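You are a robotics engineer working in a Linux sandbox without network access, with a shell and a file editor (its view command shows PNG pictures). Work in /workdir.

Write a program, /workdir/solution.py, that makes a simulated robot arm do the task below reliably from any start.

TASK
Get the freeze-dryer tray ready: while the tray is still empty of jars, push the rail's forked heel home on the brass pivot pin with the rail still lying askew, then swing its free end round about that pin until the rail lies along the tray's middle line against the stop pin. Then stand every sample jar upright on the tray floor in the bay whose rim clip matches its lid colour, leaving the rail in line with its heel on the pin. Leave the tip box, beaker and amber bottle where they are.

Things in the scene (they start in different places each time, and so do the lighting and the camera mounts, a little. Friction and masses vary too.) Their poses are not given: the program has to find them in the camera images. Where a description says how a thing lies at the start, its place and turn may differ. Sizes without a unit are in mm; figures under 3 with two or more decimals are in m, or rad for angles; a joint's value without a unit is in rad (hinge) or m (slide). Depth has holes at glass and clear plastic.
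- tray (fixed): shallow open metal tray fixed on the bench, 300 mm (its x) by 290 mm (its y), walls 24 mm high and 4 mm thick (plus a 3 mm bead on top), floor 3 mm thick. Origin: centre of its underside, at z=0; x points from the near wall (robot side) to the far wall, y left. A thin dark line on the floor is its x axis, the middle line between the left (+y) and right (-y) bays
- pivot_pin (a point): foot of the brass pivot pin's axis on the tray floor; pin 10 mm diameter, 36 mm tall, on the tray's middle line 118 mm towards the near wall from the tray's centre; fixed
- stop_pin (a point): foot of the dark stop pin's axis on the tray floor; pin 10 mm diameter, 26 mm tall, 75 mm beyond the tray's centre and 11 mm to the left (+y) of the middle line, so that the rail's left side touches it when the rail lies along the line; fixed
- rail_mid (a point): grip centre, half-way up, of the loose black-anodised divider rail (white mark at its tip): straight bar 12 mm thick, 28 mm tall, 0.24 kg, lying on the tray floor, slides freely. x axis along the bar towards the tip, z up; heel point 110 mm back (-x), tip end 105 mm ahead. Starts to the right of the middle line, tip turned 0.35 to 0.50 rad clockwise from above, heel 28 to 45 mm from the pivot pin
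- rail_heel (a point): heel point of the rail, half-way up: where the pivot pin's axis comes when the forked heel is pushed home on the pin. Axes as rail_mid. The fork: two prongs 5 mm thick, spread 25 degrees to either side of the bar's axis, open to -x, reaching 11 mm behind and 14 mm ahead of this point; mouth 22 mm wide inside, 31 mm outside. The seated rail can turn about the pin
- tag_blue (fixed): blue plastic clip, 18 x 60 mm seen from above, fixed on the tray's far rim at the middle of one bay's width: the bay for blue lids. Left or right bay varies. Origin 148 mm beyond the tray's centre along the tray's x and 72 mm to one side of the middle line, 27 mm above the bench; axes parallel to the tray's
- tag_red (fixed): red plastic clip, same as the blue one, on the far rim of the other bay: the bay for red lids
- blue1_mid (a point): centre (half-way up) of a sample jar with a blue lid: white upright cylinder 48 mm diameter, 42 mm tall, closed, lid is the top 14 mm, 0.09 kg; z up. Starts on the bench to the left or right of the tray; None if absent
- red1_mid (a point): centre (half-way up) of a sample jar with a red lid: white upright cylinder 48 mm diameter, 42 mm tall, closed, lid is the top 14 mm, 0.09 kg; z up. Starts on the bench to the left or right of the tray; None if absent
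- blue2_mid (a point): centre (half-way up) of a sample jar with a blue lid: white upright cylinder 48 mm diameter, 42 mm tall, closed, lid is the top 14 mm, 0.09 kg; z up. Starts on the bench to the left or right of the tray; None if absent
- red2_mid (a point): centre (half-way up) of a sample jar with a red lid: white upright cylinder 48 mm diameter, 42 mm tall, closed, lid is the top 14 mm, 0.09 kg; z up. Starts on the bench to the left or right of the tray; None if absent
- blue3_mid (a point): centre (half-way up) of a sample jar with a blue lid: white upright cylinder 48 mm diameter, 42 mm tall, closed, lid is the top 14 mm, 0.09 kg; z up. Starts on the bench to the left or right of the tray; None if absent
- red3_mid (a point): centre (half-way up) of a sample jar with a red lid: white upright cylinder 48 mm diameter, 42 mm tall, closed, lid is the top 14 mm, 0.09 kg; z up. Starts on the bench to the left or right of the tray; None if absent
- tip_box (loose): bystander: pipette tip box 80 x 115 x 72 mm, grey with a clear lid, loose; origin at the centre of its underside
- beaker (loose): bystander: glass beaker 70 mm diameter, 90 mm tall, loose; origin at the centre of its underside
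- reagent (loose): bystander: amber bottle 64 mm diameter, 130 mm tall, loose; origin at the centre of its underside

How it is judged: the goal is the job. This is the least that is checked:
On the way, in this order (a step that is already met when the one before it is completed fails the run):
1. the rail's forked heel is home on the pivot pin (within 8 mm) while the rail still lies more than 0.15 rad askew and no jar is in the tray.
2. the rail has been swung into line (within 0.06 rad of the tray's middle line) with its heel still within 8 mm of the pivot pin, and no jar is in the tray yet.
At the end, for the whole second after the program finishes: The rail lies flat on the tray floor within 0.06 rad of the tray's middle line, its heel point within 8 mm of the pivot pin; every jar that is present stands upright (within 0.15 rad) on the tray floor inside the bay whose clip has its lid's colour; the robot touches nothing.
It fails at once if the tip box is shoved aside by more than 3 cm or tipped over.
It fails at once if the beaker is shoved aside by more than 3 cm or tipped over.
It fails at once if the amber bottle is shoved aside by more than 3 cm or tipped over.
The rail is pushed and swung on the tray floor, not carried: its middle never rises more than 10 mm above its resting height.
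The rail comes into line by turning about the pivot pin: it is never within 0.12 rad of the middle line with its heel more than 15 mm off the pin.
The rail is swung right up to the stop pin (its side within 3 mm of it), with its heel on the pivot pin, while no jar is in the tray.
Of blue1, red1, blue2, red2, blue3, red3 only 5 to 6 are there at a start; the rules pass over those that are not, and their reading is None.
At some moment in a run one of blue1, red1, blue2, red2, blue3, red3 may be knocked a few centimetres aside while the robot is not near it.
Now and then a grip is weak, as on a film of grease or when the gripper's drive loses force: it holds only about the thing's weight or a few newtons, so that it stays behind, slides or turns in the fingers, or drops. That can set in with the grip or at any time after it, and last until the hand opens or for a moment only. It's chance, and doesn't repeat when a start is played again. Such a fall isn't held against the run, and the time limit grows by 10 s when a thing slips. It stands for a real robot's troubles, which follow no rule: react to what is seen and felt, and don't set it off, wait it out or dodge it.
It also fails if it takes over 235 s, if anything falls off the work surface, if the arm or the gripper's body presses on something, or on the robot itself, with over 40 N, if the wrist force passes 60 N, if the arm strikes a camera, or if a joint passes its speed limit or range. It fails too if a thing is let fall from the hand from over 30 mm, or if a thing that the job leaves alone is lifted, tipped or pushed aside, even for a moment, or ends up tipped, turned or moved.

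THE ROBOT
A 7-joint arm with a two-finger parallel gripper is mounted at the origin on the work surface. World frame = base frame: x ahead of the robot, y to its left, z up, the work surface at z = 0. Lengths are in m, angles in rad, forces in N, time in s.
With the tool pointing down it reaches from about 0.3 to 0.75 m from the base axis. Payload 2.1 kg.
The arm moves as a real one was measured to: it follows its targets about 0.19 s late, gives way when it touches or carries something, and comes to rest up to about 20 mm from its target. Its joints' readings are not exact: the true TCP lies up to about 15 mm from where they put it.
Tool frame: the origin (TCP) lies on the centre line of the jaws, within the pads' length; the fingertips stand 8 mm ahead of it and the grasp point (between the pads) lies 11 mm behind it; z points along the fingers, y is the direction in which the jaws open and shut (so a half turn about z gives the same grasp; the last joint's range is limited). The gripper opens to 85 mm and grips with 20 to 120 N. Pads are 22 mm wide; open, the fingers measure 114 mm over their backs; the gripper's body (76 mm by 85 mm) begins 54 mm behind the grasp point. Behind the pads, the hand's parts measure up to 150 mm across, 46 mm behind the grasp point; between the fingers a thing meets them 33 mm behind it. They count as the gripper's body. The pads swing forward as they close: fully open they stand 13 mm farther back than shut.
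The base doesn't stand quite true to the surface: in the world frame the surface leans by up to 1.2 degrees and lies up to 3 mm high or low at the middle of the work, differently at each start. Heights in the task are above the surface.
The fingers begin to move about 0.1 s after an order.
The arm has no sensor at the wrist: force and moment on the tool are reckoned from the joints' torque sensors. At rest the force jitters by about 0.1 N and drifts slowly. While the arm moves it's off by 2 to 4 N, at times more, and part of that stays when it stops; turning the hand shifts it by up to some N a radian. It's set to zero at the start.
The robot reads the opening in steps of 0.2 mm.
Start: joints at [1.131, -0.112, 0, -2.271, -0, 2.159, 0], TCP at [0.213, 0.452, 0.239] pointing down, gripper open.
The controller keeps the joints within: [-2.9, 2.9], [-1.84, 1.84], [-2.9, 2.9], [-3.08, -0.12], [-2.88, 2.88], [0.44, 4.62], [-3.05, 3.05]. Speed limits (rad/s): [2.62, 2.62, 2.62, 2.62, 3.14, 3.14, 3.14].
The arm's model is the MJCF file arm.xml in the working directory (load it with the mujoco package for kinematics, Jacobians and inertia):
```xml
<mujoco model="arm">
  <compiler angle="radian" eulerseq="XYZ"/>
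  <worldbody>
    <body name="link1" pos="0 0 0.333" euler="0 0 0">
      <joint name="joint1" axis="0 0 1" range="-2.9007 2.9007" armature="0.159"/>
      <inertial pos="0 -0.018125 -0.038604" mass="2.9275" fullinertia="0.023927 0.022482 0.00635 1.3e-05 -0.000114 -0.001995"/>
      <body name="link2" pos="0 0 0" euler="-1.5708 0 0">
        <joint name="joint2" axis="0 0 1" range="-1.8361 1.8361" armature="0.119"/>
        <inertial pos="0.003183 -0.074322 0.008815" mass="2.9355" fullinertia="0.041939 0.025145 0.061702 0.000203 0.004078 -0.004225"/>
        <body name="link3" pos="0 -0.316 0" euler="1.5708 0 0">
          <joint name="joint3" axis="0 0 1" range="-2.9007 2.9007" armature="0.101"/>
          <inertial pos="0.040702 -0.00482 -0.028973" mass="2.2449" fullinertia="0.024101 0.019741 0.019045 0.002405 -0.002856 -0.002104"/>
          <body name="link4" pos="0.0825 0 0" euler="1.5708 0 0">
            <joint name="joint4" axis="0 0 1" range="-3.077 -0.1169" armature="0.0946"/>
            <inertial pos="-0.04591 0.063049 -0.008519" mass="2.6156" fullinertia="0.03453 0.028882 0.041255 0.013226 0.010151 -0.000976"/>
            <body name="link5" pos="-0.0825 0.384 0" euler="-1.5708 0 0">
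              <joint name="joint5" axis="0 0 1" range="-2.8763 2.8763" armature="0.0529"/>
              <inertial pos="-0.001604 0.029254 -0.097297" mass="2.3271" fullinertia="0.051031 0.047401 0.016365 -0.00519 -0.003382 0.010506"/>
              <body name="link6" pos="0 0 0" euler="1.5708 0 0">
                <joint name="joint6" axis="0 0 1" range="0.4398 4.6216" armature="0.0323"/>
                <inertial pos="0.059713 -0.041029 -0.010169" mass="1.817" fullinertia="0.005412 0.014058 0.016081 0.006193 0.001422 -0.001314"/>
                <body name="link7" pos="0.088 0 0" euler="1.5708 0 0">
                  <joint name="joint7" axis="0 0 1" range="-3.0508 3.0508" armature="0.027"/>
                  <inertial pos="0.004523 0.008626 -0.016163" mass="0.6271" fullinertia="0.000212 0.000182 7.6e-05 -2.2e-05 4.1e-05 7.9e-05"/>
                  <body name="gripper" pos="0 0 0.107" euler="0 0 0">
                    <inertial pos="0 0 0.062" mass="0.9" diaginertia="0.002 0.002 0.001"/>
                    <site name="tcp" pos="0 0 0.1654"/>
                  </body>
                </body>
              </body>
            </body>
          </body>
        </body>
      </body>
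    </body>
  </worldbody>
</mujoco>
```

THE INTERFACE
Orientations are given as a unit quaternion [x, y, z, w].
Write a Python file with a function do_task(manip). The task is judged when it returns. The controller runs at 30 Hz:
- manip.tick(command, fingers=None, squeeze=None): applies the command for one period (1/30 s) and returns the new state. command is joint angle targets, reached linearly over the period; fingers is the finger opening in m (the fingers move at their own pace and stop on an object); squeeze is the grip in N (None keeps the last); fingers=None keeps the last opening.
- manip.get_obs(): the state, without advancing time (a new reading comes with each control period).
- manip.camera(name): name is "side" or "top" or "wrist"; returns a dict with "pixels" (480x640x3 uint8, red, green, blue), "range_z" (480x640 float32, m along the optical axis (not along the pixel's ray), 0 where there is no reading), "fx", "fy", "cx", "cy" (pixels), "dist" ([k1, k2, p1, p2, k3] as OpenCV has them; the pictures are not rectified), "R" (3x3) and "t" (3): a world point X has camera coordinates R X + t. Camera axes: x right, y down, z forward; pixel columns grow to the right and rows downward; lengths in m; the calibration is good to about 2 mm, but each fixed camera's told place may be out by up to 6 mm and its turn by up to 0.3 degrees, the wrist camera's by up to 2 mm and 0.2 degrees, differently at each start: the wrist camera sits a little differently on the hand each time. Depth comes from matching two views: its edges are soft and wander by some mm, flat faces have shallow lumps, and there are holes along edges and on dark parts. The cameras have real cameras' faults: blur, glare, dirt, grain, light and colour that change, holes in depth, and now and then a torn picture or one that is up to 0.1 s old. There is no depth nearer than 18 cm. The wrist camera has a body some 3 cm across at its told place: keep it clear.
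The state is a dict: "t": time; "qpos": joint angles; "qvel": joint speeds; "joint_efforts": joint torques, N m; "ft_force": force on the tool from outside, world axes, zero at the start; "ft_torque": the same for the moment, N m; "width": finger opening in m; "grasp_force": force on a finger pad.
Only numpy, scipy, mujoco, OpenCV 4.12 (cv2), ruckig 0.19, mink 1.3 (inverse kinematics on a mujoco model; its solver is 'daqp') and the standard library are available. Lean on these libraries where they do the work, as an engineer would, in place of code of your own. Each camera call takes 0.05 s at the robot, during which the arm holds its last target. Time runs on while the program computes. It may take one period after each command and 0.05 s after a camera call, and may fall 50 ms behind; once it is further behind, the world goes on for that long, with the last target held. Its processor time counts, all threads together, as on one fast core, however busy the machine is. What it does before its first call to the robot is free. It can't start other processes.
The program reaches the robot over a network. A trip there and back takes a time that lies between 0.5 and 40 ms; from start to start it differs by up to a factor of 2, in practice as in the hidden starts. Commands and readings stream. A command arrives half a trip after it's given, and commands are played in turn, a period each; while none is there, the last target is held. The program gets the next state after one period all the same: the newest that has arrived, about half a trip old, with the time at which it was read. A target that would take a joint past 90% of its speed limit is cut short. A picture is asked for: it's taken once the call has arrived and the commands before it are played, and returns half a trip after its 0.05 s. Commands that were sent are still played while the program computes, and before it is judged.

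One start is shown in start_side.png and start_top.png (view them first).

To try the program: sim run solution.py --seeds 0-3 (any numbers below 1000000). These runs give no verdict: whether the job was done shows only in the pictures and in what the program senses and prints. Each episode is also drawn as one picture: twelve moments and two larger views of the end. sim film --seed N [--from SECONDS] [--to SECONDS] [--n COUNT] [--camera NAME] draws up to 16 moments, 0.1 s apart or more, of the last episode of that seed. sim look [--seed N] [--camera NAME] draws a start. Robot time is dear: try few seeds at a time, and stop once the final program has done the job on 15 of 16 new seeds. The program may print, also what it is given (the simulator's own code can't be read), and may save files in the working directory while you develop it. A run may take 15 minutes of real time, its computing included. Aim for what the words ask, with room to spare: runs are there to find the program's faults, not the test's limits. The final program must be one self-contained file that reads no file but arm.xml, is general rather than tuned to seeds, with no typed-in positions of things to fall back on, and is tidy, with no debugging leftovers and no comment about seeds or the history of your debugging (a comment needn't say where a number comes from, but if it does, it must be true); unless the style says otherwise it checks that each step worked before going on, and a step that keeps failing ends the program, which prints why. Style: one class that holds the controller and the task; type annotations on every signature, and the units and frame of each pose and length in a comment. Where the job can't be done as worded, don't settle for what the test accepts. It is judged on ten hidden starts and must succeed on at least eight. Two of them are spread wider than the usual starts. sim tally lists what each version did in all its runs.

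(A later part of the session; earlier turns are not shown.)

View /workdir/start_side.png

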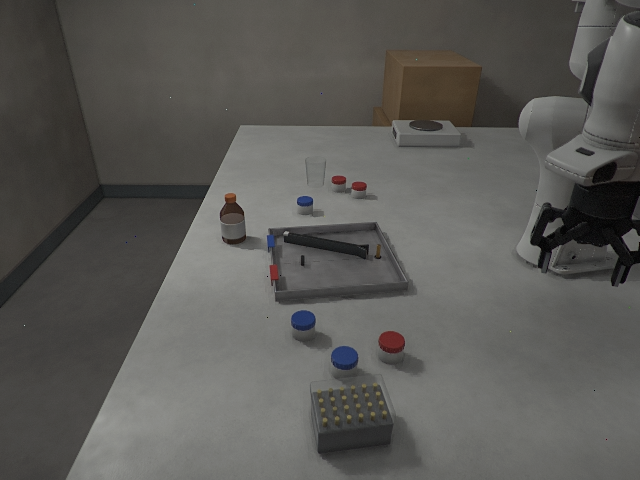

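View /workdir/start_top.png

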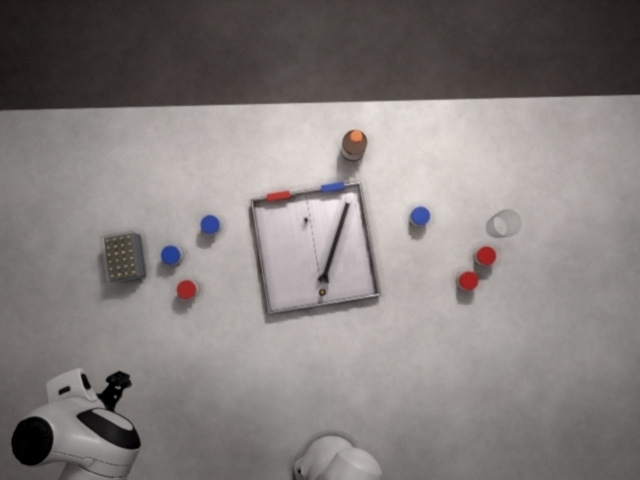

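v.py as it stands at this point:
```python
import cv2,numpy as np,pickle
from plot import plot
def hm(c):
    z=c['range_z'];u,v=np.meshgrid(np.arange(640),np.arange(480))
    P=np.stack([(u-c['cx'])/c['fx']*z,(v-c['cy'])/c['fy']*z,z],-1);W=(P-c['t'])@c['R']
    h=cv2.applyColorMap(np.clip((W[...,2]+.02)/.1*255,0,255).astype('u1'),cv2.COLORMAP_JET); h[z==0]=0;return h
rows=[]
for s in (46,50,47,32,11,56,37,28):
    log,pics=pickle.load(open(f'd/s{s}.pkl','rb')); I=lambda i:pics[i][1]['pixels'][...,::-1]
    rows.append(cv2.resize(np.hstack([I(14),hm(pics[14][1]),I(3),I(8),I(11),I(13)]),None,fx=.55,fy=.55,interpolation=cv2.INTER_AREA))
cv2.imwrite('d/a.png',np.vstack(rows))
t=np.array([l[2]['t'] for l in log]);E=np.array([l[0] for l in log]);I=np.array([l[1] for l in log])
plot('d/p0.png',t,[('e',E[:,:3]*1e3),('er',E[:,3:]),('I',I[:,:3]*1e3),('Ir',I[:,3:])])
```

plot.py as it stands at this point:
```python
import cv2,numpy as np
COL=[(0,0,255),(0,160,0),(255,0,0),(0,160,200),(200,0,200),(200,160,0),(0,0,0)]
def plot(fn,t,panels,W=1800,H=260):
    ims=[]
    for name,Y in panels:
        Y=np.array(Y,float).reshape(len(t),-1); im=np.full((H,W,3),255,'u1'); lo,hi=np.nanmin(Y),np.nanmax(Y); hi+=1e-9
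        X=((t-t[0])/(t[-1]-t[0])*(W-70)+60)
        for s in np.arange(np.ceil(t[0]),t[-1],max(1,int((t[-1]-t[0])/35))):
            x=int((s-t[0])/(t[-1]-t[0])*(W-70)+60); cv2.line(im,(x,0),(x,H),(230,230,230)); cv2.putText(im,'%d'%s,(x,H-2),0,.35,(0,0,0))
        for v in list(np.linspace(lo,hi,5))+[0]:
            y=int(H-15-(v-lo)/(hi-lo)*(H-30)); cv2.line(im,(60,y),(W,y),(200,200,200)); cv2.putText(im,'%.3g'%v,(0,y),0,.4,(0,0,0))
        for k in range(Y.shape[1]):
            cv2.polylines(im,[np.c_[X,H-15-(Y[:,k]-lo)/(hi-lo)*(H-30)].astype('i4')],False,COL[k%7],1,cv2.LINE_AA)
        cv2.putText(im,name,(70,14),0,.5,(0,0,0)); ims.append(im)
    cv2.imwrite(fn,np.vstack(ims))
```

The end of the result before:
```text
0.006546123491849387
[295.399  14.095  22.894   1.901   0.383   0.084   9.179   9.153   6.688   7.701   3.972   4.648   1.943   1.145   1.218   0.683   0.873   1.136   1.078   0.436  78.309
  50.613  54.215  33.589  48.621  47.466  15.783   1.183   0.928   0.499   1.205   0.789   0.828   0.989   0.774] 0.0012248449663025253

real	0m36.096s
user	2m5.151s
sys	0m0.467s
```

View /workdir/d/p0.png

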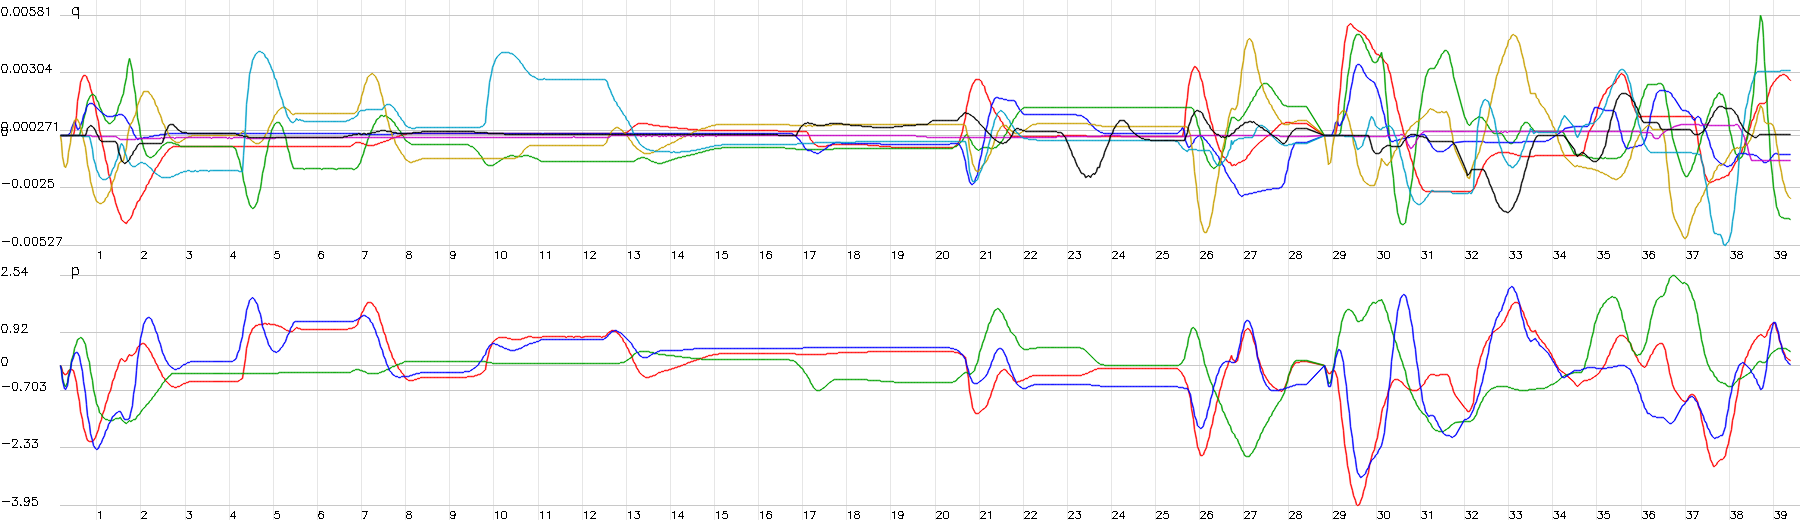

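```bash
cd /workdir; cat > v.py <<'E'
import cv2,numpy as np,pickle
def hm(c,z=None):
    z=c['range_z'] if z is None else z;u,v=np.meshgrid(np.arange(640),np.arange(480))
    P=np.stack([(u-c['cx'])/c['fx']*z,(v-c['cy'])/c['fy']*z,z],-1);W=(P-c['t'])@c['R']
    h=cv2.applyColorMap(np.clip((W[...,2]+.02)/.1*255,0,255).astype('u1'),cv2.COLORMAP_JET); h[z==0]=0;return h
rows=[]
for s in (46,50,28,47):
    log,pics=pickle.load(open(f'd/s{s}.pkl','rb'))
    Z=np.array([pics[i][1]['range_z'] for i in (0,1,2)]); z=Z.sum(0)/np.maximum((Z>0).sum(0),1)
    rows.append(np.hstack([hm(pics[0][1]),hm(pics[0][1],z),hm(pics[13][1])]))
cv2.imwrite('d/a.png',np.vstack(rows))
rows=[]
for s in (46,50,28,56):
    log,pics=pickle.load(open(f'd/s{s}.pkl','rb'))
    rows.append(np.hstack([pics[9][1]['pixels'][...,::-1],pics[11][1]['pixels'][...,::-1],hm(pics[11][1])]))
cv2.imwrite('d/b.png',np.vstack(rows))
E
python v.py
```

View /workdir/d/a.png

View /workdir/d/b.png

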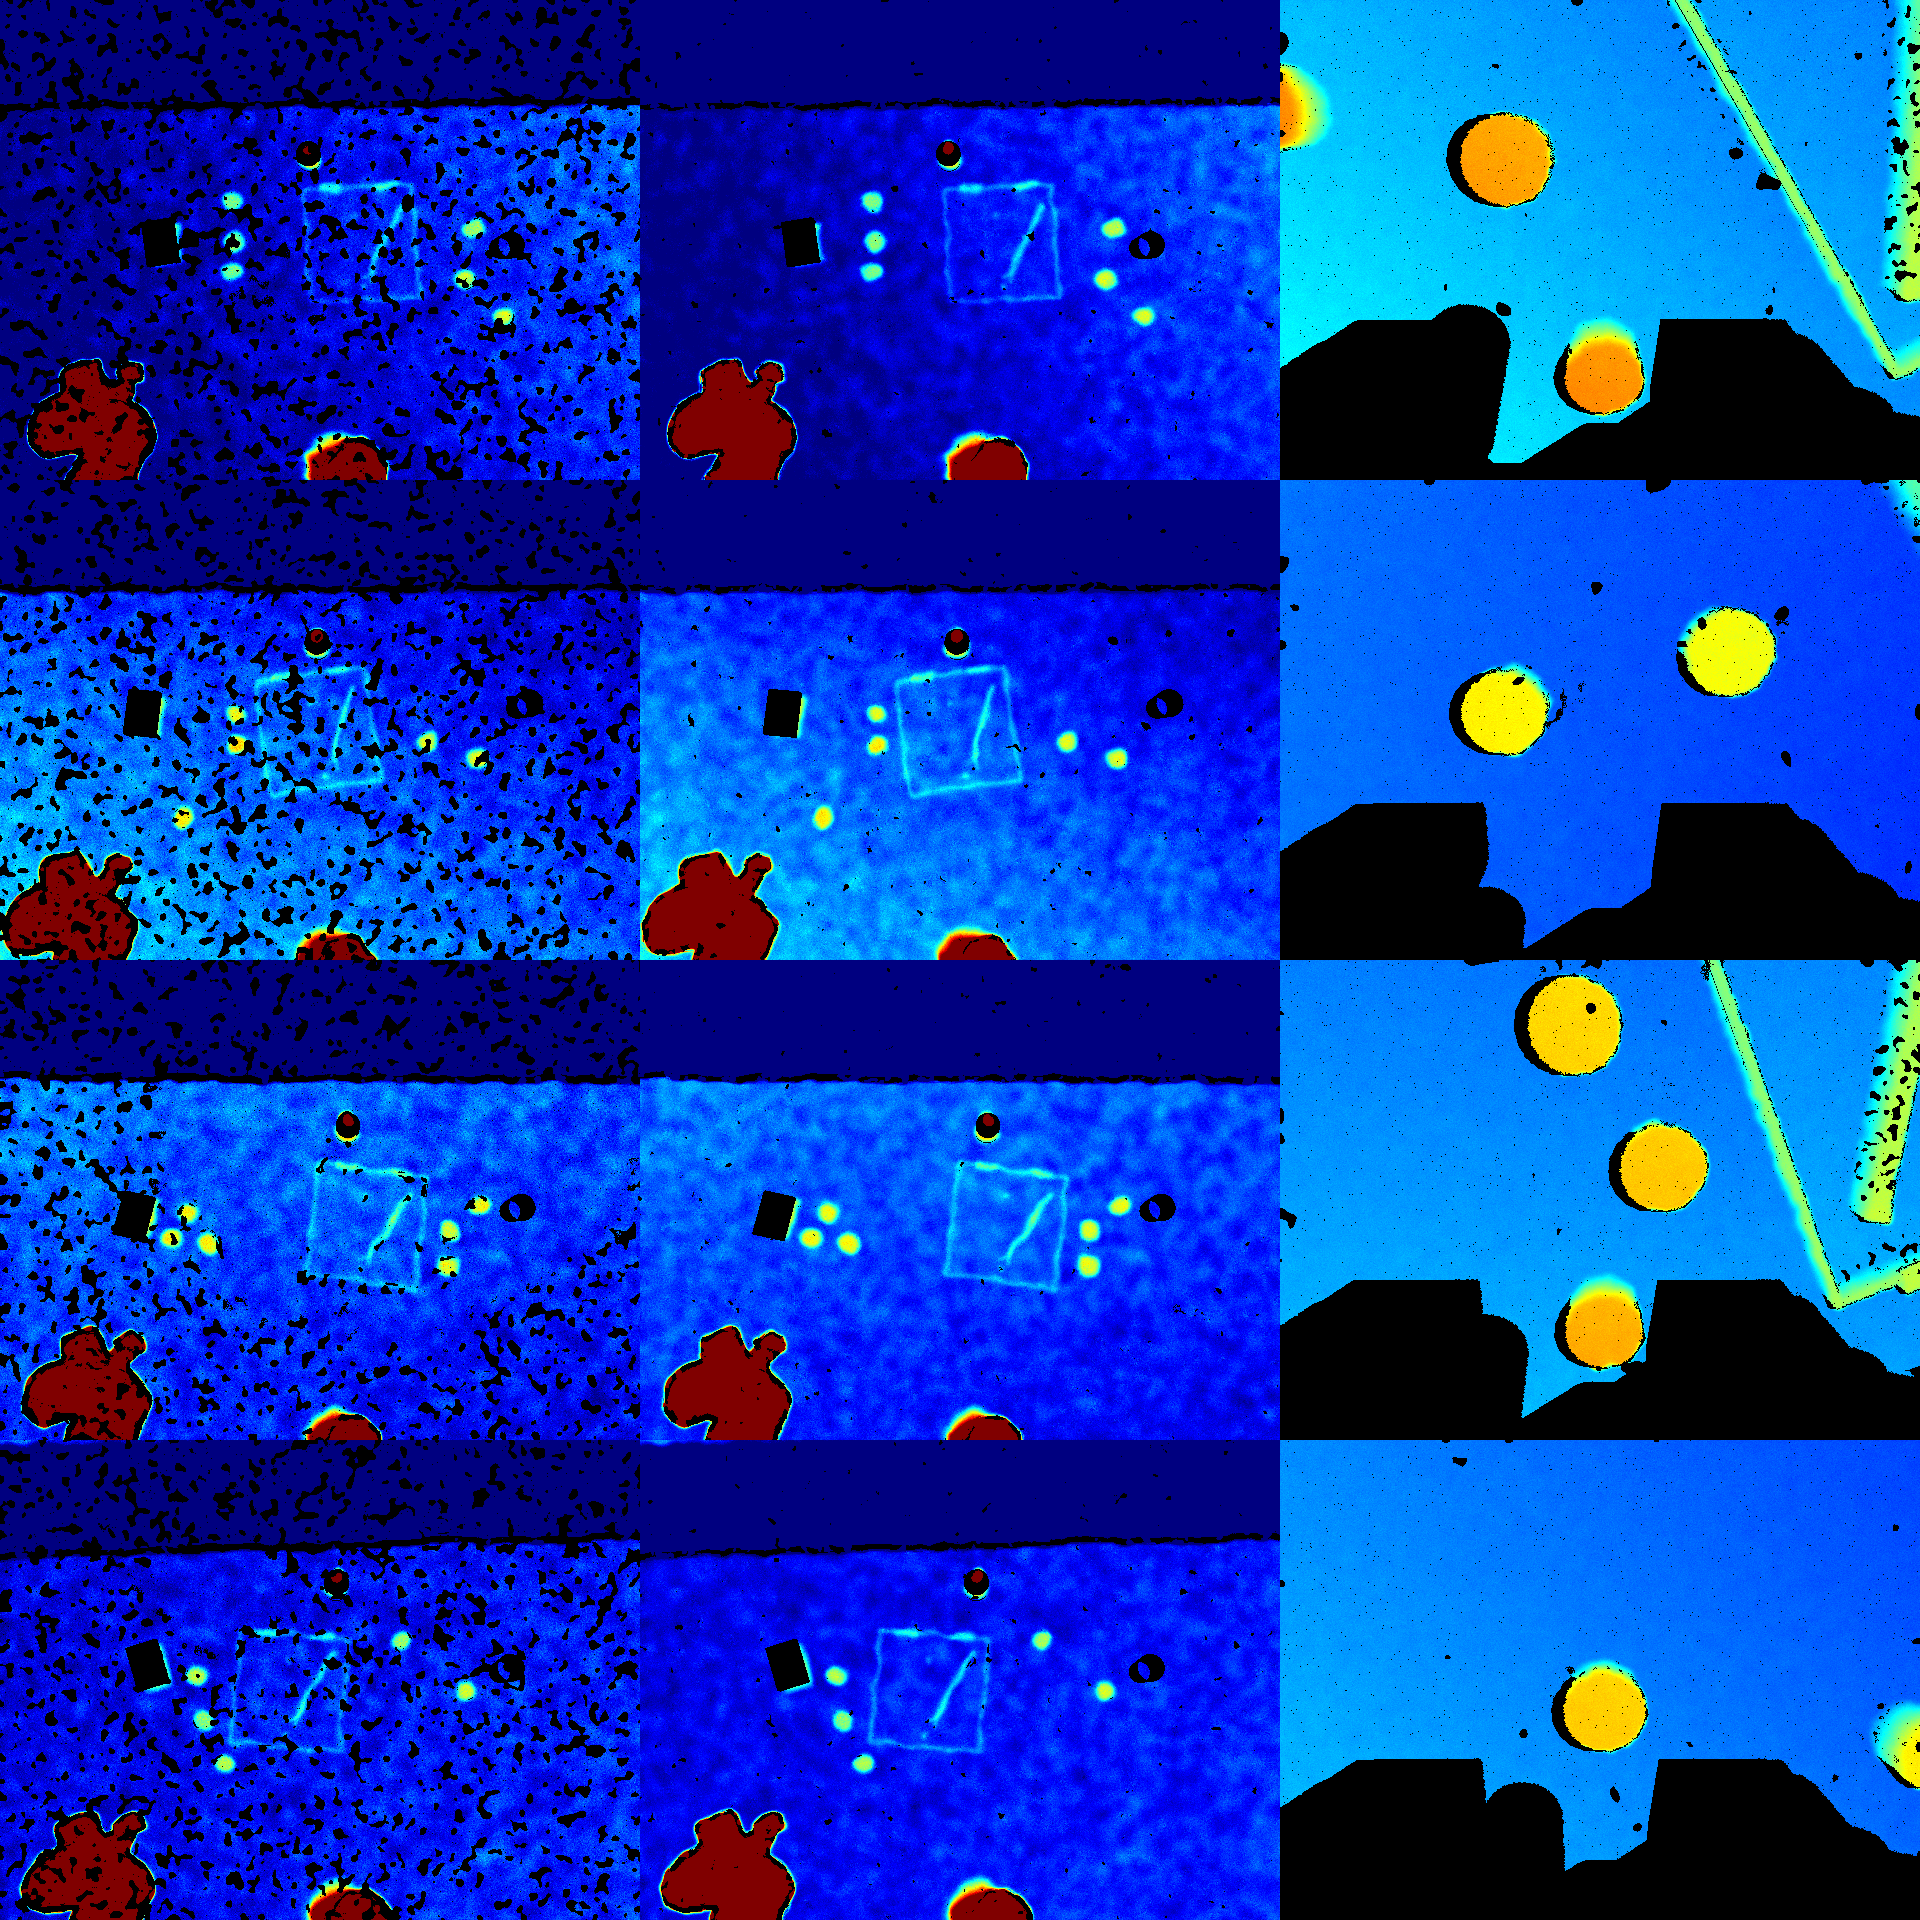

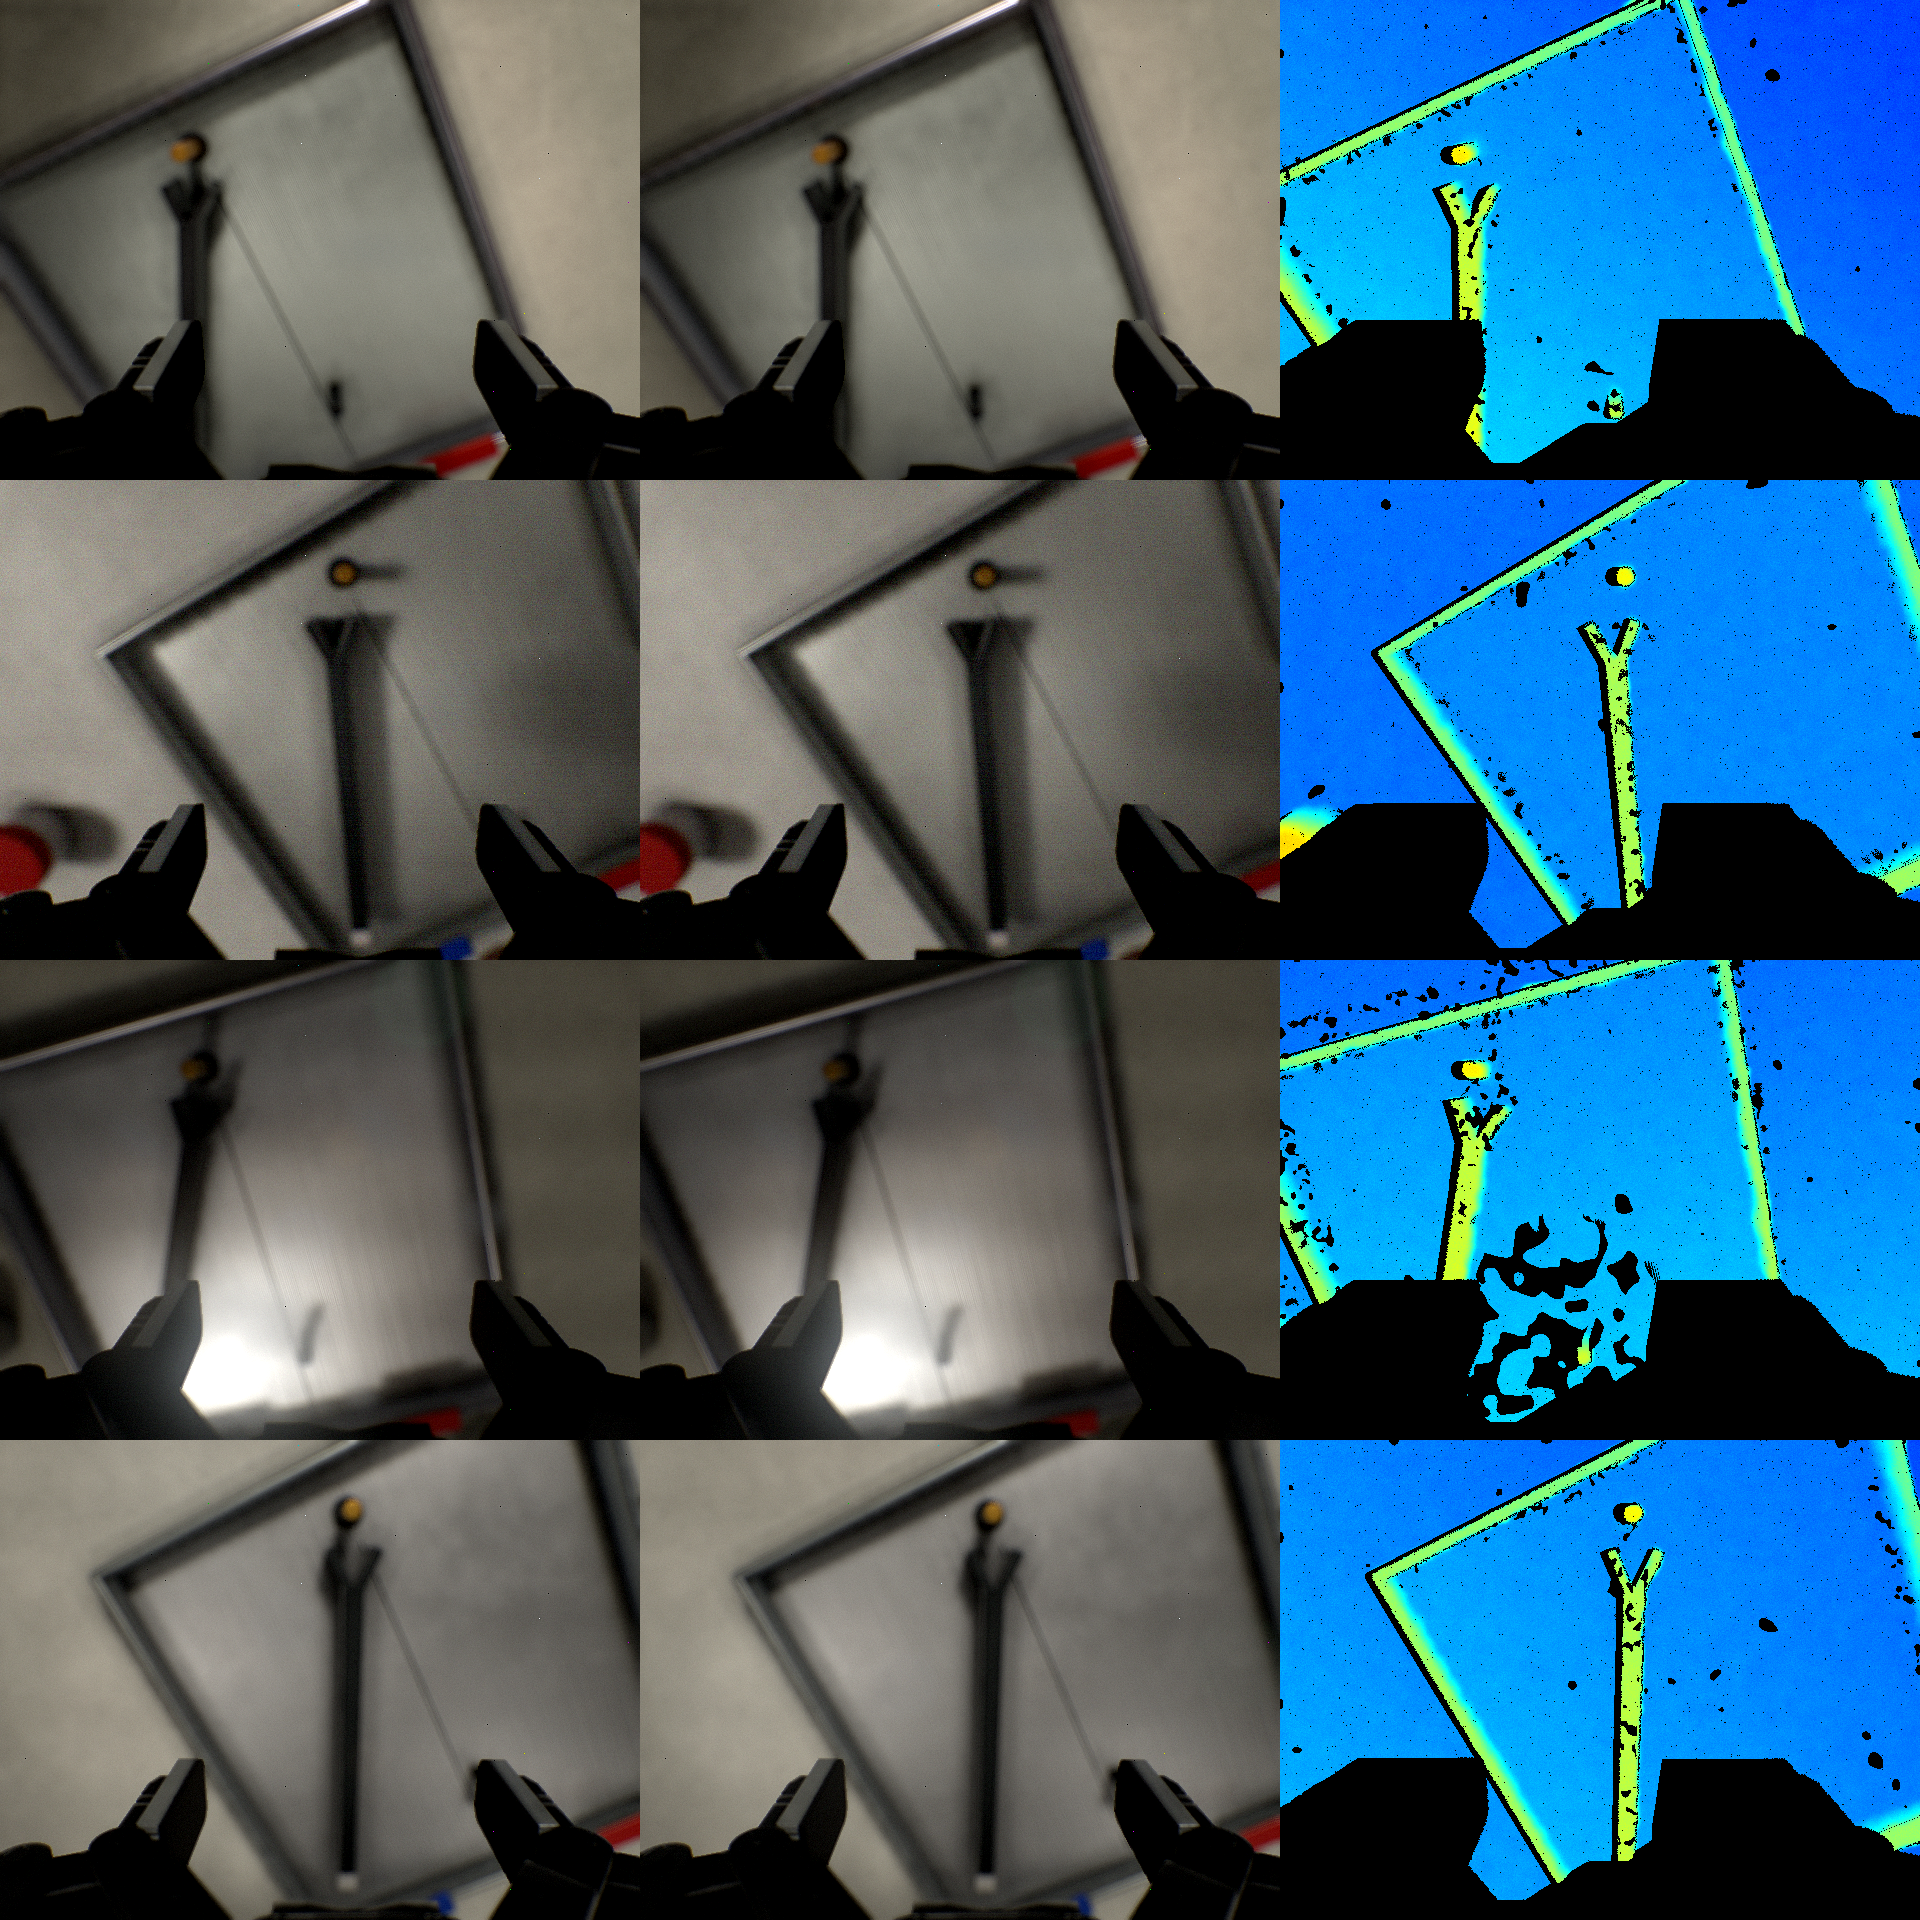

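```bash
cd /workdir; cat > solution.py <<'E'
"""Seat the divider rail of a freeze-dryer tray and sort the sample jars into its bays.

Things are located by matching their outlines to fused depth pictures: coarsely with the top
camera, then closely with the wrist camera. Colour only tells red from blue.

Lengths are in m, angles in rad, forces in N, times in s. Frames:
  world  the base frame as the joint readings and the wrist camera give it
  tray   origin at the tray's centre, x towards the far wall, y left
  rail   origin at the heel point, x towards the tip
  tool   origin at the TCP, z along the fingers, y along the jaws' travel
A planar pose is (x, y, yaw). A height is measured from the bench surface. A plane (a, b, c) is
the bench surface z = a x + b y + c in the world frame.
"""
from collections import deque
from collections.abc import Callable
from types import SimpleNamespace
from typing import Any

import cv2
import mink
import mujoco
import numpy as np
import ruckig
from scipy import ndimage
from scipy.spatial.transform import Rotation

Array = np.ndarray
Scan = SimpleNamespace  # fused pictures from one camera, see TrayLoader.scan
Jar = SimpleNamespace   # one jar seen from close by, see TrayLoader.inspect_jar

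DT = 1 / 30  # s, control period

# The arm as a spring, damper and friction model, fitted to recorded moves.
JOINT_STIFFNESS = np.array([78.0, 51.0, 54.0, 34.0, 49.0, 47.0, 16.0])    # N m/rad
JOINT_DAMPING = np.array([9.2, 9.2, 6.7, 7.7, 4.0, 4.6, 1.9])             # N m s/rad
JOINT_FRICTION = np.array([1.15, 1.22, 0.68, 0.87, 1.14, 1.08, 0.44])     # N m
JOINT_BIAS = np.array([-0.18, 0.07, 0.50, -0.20, 0.21, 0.17, 0.01])       # N m
TOOL_STIFFNESS = np.repeat([295.0, 14.0], 3)                              # N/m, N m/rad
TOOL_DAMPING = np.repeat([23.0, 1.9], 3)                                  # N s/m, N m s/rad
SAG_WEIGHT = 3.8                                                          # N at the TCP
LAG_TICKS = 3                                                             # periods

# Sizes of things, m.
TRAY_HALF = np.array([0.148, 0.143])  # to the middle of the walls, tray frame
FLOOR, RIM_TOP, RAIL_TOP, PIN_TOP = 0.003, 0.027, 0.031, 0.039  # heights
PIVOT = np.array([-0.118, 0.0])       # tray frame
CLIP = np.array([0.148, 0.072])       # left clip, tray frame
RAIL_LENGTH, RAIL_HALF_WIDTH = 0.215, 0.006
JAR_RADIUS, JAR_HEIGHT = 0.024, 0.042

# How the job is done, m.
HOVER = 0.175            # TCP height for close looks and empty-handed travel, above everything
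OVERVIEW = 0.37          # TCP height from which the wrist camera sees the whole tray
PARK = np.array([0.28, 0.0])  # world; here the arm hides none of the work from the top camera
RAIL_GRIP = 0.110        # from the heel to the grip, along the rail
RAIL_GRIP_HEIGHT = 0.020  # TCP height
JAR_GRIP_HEIGHT = 0.023  # TCP above the jar's base
OPEN, JAR_OPENING, RAIL_OPENING = 0.085, 0.066, 0.042
SQUEEZE = 50.0           # N
ROOM = 0.014             # clearance round the hand that counts as ample
RIGHTING_TILT = 1.08     # rad; tips a jar well past its balance point
TRIES = 5


class TrayLoader:
    """The arm's controller, its perception and the task."""

    def __init__(self, manip: Any) -> None:
        self.manip = manip
        self.model = mujoco.MjModel.from_xml_path("arm.xml")
        self.data = mujoco.MjData(self.model)
        self.ik = mink.Configuration(self.model)
        self.tool_task = mink.FrameTask("tcp", "site", position_cost=1.0, orientation_cost=0.3)
        self.elbow_task = mink.PostureTask(self.model, cost=np.eye(7)[2] * 0.02)
        self.elbow_task.set_target(np.zeros(7))
        self.ik_limits = [mink.ConfigurationLimit(self.model, min_distance_from_limits=0.06)]

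        self.obs = manip.get_obs()
        self.ik.update(self.obs["qpos"])
        self.path = deque([self.ik.q] * (LAG_TICKS + 1), maxlen=LAG_TICKS + 1)  # joint references
        self.forces = deque([self.obs["ft_force"]], maxlen=5)
        self.pos, self.rot = self.tool_pose()  # reference TCP position and rotation, world
        self.push = np.zeros(3)                # force the tool is to exert, world
        self.trim = np.zeros(7)                # integral term, N m
        self.touching = False                  # the integral term rests while in contact
        self.opening = OPEN

        self.tray = np.zeros(3)                # planar pose, world
        self.rail = np.zeros(3)                # planar pose, world
        self.plane = np.zeros(3)               # the bench under the tray
        self.top_shift = np.zeros(2)           # from the top camera's world x, y to the arm's
        self.bystanders = np.zeros((0, 3))     # outline points: world x, y, and height
        self.bay: dict[str, int] = {}          # lid colour -> sign of the bay's tray y

    # ------------------------------------------------------------------ geometry

    @staticmethod
    def heading(yaw: float) -> Array:
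        """Horizontal unit vector (x, y) at the given yaw."""
        return np.array([np.cos(yaw), np.sin(yaw)])

    @staticmethod
    def wrap(angle: Any) -> Any:
        """The same angle within -pi to pi."""
        return (angle + np.pi) % (2 * np.pi) - np.pi

    @staticmethod
    def to_world(pose: Array, points: Array) -> Array:
        """Points (..., 2) in the frame of a planar pose, in the world frame."""
        c, s = np.cos(pose[2]), np.sin(pose[2])
        return np.asarray(points) @ np.array([[c, s], [-s, c]]) + pose[:2]

    @staticmethod
    def to_local(pose: Array, points: Array) -> Array:
        """World points (..., 2) in the frame of a planar pose."""
        c, s = np.cos(pose[2]), np.sin(pose[2])
        return (points - pose[:2]) @ np.array([[c, -s], [s, c]])

    @staticmethod
    def above(plane: Array, xy: Array, height: float) -> Array:
        """World points (..., 3) at a height above the bench at world xy (..., 2)."""
        return np.concatenate([xy, (xy @ plane[:2] + plane[2] + height)[..., None]], axis=-1)

    @staticmethod
    def facing_down(plane: Array, yaw: float) -> Array:
        """Tool rotation (world) square to the bench with the tool's x axis at the given yaw."""
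        lean = Rotation.from_rotvec([plane[1], -plane[0], 0.0])
        return (lean * Rotation.from_euler("xz", [np.pi, yaw])).as_matrix()

    @staticmethod
    def circle(radius: float) -> Array:
        """Outline (n, 2) of a circle round the origin."""
        angles = np.linspace(0, 2 * np.pi, 32, endpoint=False)
        return radius * np.c_[np.cos(angles), np.sin(angles)]

    @staticmethod
    def box(x0: float, x1: float, y0: float, y1: float) -> Array:
        """Corners (4, 2) of an axis-parallel rectangle."""
        return np.array([[x0, y0], [x1, y0], [x1, y1], [x0, y1]])

    @staticmethod
    def outline(corners: Array, height: float) -> Array:
        """Obstacle points (x, y, height) at most 5 mm apart round a polygon."""
        edges = zip(corners, np.roll(corners, -1, axis=0))
        xy = np.vstack([np.linspace(a, b, int(np.linalg.norm(b - a) / 0.005) + 1, endpoint=False)
                        for a, b in edges])
        return np.c_[xy, np.full(len(xy), height)]

    # ------------------------------------------------------------------ controller

    def tool_pose(self) -> tuple[Array, Array]:
        """Measured TCP position and rotation, world."""
        self.data.qpos[:] = self.obs["qpos"]
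        mujoco.mj_kinematics(self.model, self.data)
        return self.data.site_xpos[0].copy(), self.data.site_xmat[0].reshape(3, 3).copy()

    def force(self) -> Array:
        """Smoothed outside force on the tool, world."""
        return np.mean(self.forces, axis=0)

    def tick(self, resting: bool = False) -> None:
        """Track the reference pose for one period.

        The joint targets lead the reference by the spring deflection that inertia, damping,
        friction and the wanted push call for. When resting, friction is left to hold the arm.
        """
        self.tool_task.set_target(
            mink.SE3.from_rotation_and_translation(mink.SO3.from_matrix(self.rot), self.pos))
        for _ in range(3):
            step = mink.solve_ik(self.ik, [self.tool_task, self.elbow_task], 1.0, "daqp",
                                 damping=1e-6, limits=self.ik_limits)
            self.ik.integrate_inplace(step, 1.0)
        q, previous = self.ik.q, self.path[-1]
        velocity = (q - previous) / DT
        acceleration = (q - 2 * previous + self.path[-2]) / DT**2
        error = self.path[-LAG_TICKS] - self.obs["qpos"]
        self.path.append(q)

        jac = np.zeros((6, 7))
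        mujoco.mj_jacSite(self.model, self.ik.data, jac[:3], jac[3:], 0)
        stiffness = np.diag(JOINT_STIFFNESS) + jac.T * TOOL_STIFFNESS @ jac
        damping = np.diag(JOINT_DAMPING) + jac.T * TOOL_DAMPING @ jac
        self.data.qpos[:], self.data.qvel[:], self.data.qacc[:] = q, velocity, acceleration
        mujoco.mj_inverse(self.model, self.data)
        torque = self.data.qfrc_inverse - self.data.qfrc_bias + damping @ velocity
        torque += jac[:3].T @ (self.push + [0.0, 0.0, SAG_WEIGHT]) + JOINT_BIAS
        if not resting:
            torque += 0.9 * JOINT_FRICTION * np.tanh((velocity + 4.0 * error) / 0.02)
            if not self.touching:
                self.trim += 1.5 * DT * stiffness @ error / (1 + (np.abs(velocity).max() / 0.15)**2)
                self.trim = np.clip(self.trim, -0.7 * JOINT_FRICTION, 0.7 * JOINT_FRICTION)
        target = (q + previous) / 2 + np.linalg.solve(stiffness, torque + self.trim)
        low, high = self.model.jnt_range.T
        self.obs = self.manip.tick(np.clip(target, low + 0.03, high - 0.03),
                                   fingers=self.opening, squeeze=SQUEEZE)
        self.forces.append(self.obs["ft_force"])

    def wait(self, seconds: float, resting: bool = False) -> None:
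        """Hold the reference pose."""
        for _ in range(round(seconds / DT)):
            self.tick(resting)

    def settle(self, tolerance: float = 0.0015) -> None:
        """Give the TCP up to a second to come within the tolerance (m) of its reference."""
        self.wait(LAG_TICKS * DT)
        for _ in range(30):
            if np.linalg.norm(self.tool_pose()[0] - self.pos) < tolerance:
                return
            self.tick()

    def follow(self, pose_at: Callable[[float], tuple[Array, Array]], length: float, speed: float,
               abort: Callable[[], bool] | None = None) -> bool:
        """Follow the TCP poses (world) pose_at(0 to 1), a path of the given length (m).

        Returns False, holding the tool where it is, as soon as abort() is true.
        """
        length = max(length, 1e-4)
        plan, trajectory = ruckig.InputParameter(1), ruckig.Trajectory(1)
        plan.target_position, plan.max_velocity = [length], [speed]
        plan.max_acceleration, plan.max_jerk = [max(0.3, 2.2 * speed)], [5.0]
        ruckig.Ruckig(1).calculate(plan, trajectory)
        for t in np.arange(DT, trajectory.duration + DT, DT):
            if abort is not None and abort():
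                self.wait(0.2, resting=True)
                self.give_way()
                return False
            self.pos, self.rot = pose_at(trajectory.at_time(t)[0][0] / length)
            self.tick()
        return True
E
cat > surr.py <<'E'
import numpy as np,mujoco,sys,time
import solution as S
from plot import plot
from scipy.spatial.transform import Rotation as Ro
class Fake:
    def __init__(s,x):
        s.x=x; m=s.m=mujoco.MjModel.from_xml_path('arm.xml'); d=s.d=mujoco.MjData(m); m.opt.gravity[:]=0; m.opt.timestep=1/300; m.opt.integrator=3
        m.dof_frictionloss[:]=x[13:20]; m.dof_damping[:]=x[6:13]; m.dof_solref[:]=[.008,1]; m.dof_solimp[:,:2]=.9999
        d.qpos[:]=[1.131,-.112,0,-2.271,0,2.159,0]; s.buf=[d.qpos.copy()]*(int(x[5]*300)+1); s.log=[]
    def get_obs(s): return dict(t=s.d.time,qpos=s.d.qpos.copy(),ft_force=np.zeros(3))
    def tick(s,c,**k):
        x,m,d=s.x,s.m,s.d; l=s.buf[-1]; J=np.zeros((6,7))
        for i in range(1,11):
            s.buf.append(l+(c-l)*i/10); e=s.buf.pop(0)-d.qpos
            mujoco.mj_step1(m,d); mujoco.mj_jacSite(m,d,J[:3],J[3:],0)
            d.qfrc_applied[:]=x[20:27]*e+x[27:34]-1+J.T@(np.repeat(x[:2],3)*(J@e)-np.repeat(x[2:4],3)*(J@d.qvel))-J[2]*9.8*x[4]
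            mujoco.mj_step2(m,d)
        return s.get_obs()
def do_task(man,fn='d/p0.png'):
    T=S.TrayLoader(man); log=[]; tk=T.tick; H=[(T.pos,T.rot)]*3
    def tick(*a,**k):
        tk(*a,**k); H.append((T.pos,T.rot)); p,R=T.tool_pose(); log.append((T.obs['t'],*(p-H[-4][0])*1e3,*Ro.from_matrix(R@H[-4][1].T).as_rotvec(),*T.trim,*T.pos))
    T.tick=tick; y0=1.131
    for p,y,v in [([.55,0,.37],0,.45),([.51,-.03,.17],-.4,.45),([.55,-.05,.08],-.4,.25),([.55,-.05,.06],-.4,.06),([.552,-.04,.06],-.4,.04),([.52,-.03,.06],-.4,.03),([.53,.02,.06],0,.04),([.51,-.33,.17],-1.6,.45),([.51,-.33,.06],-1.6,.15),([.28,0,.2],0,.45)]:
        p=np.array(p);p0=T.pos
        T.follow(lambda s:(p0+s*(p-p0),T.facing_down(np.zeros(3),y0+s*(y-y0))),max(np.linalg.norm(p-p0),abs(y-y0)*.25),v); y0=y; T.wait(.8)
    L=np.array(log); return L
if __name__=='__main__':
    x=np.load('d/x.npy'); P=[]
    for k in range(3):
        z=x.copy()
        if k==1: z[13:20]*=.75; z[5]+=.03; z[4]+=.1
        if k==2: z[13:20]*=1.3; z[5]-=.02
        t=time.time();L=do_task(Fake(z));print((time.time()-t)/len(L)); P+=[('e',L[:,1:4]),('r',L[:,4:7])]
    plot('d/p0.png',L[:,0],P+[('p',L[:,14:])],H=200)
E
python surr.py
```

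View /workdir/d/p0.png

```text
0.000741123049347489
0.0007067271220831224
0.0007316028630291974
```

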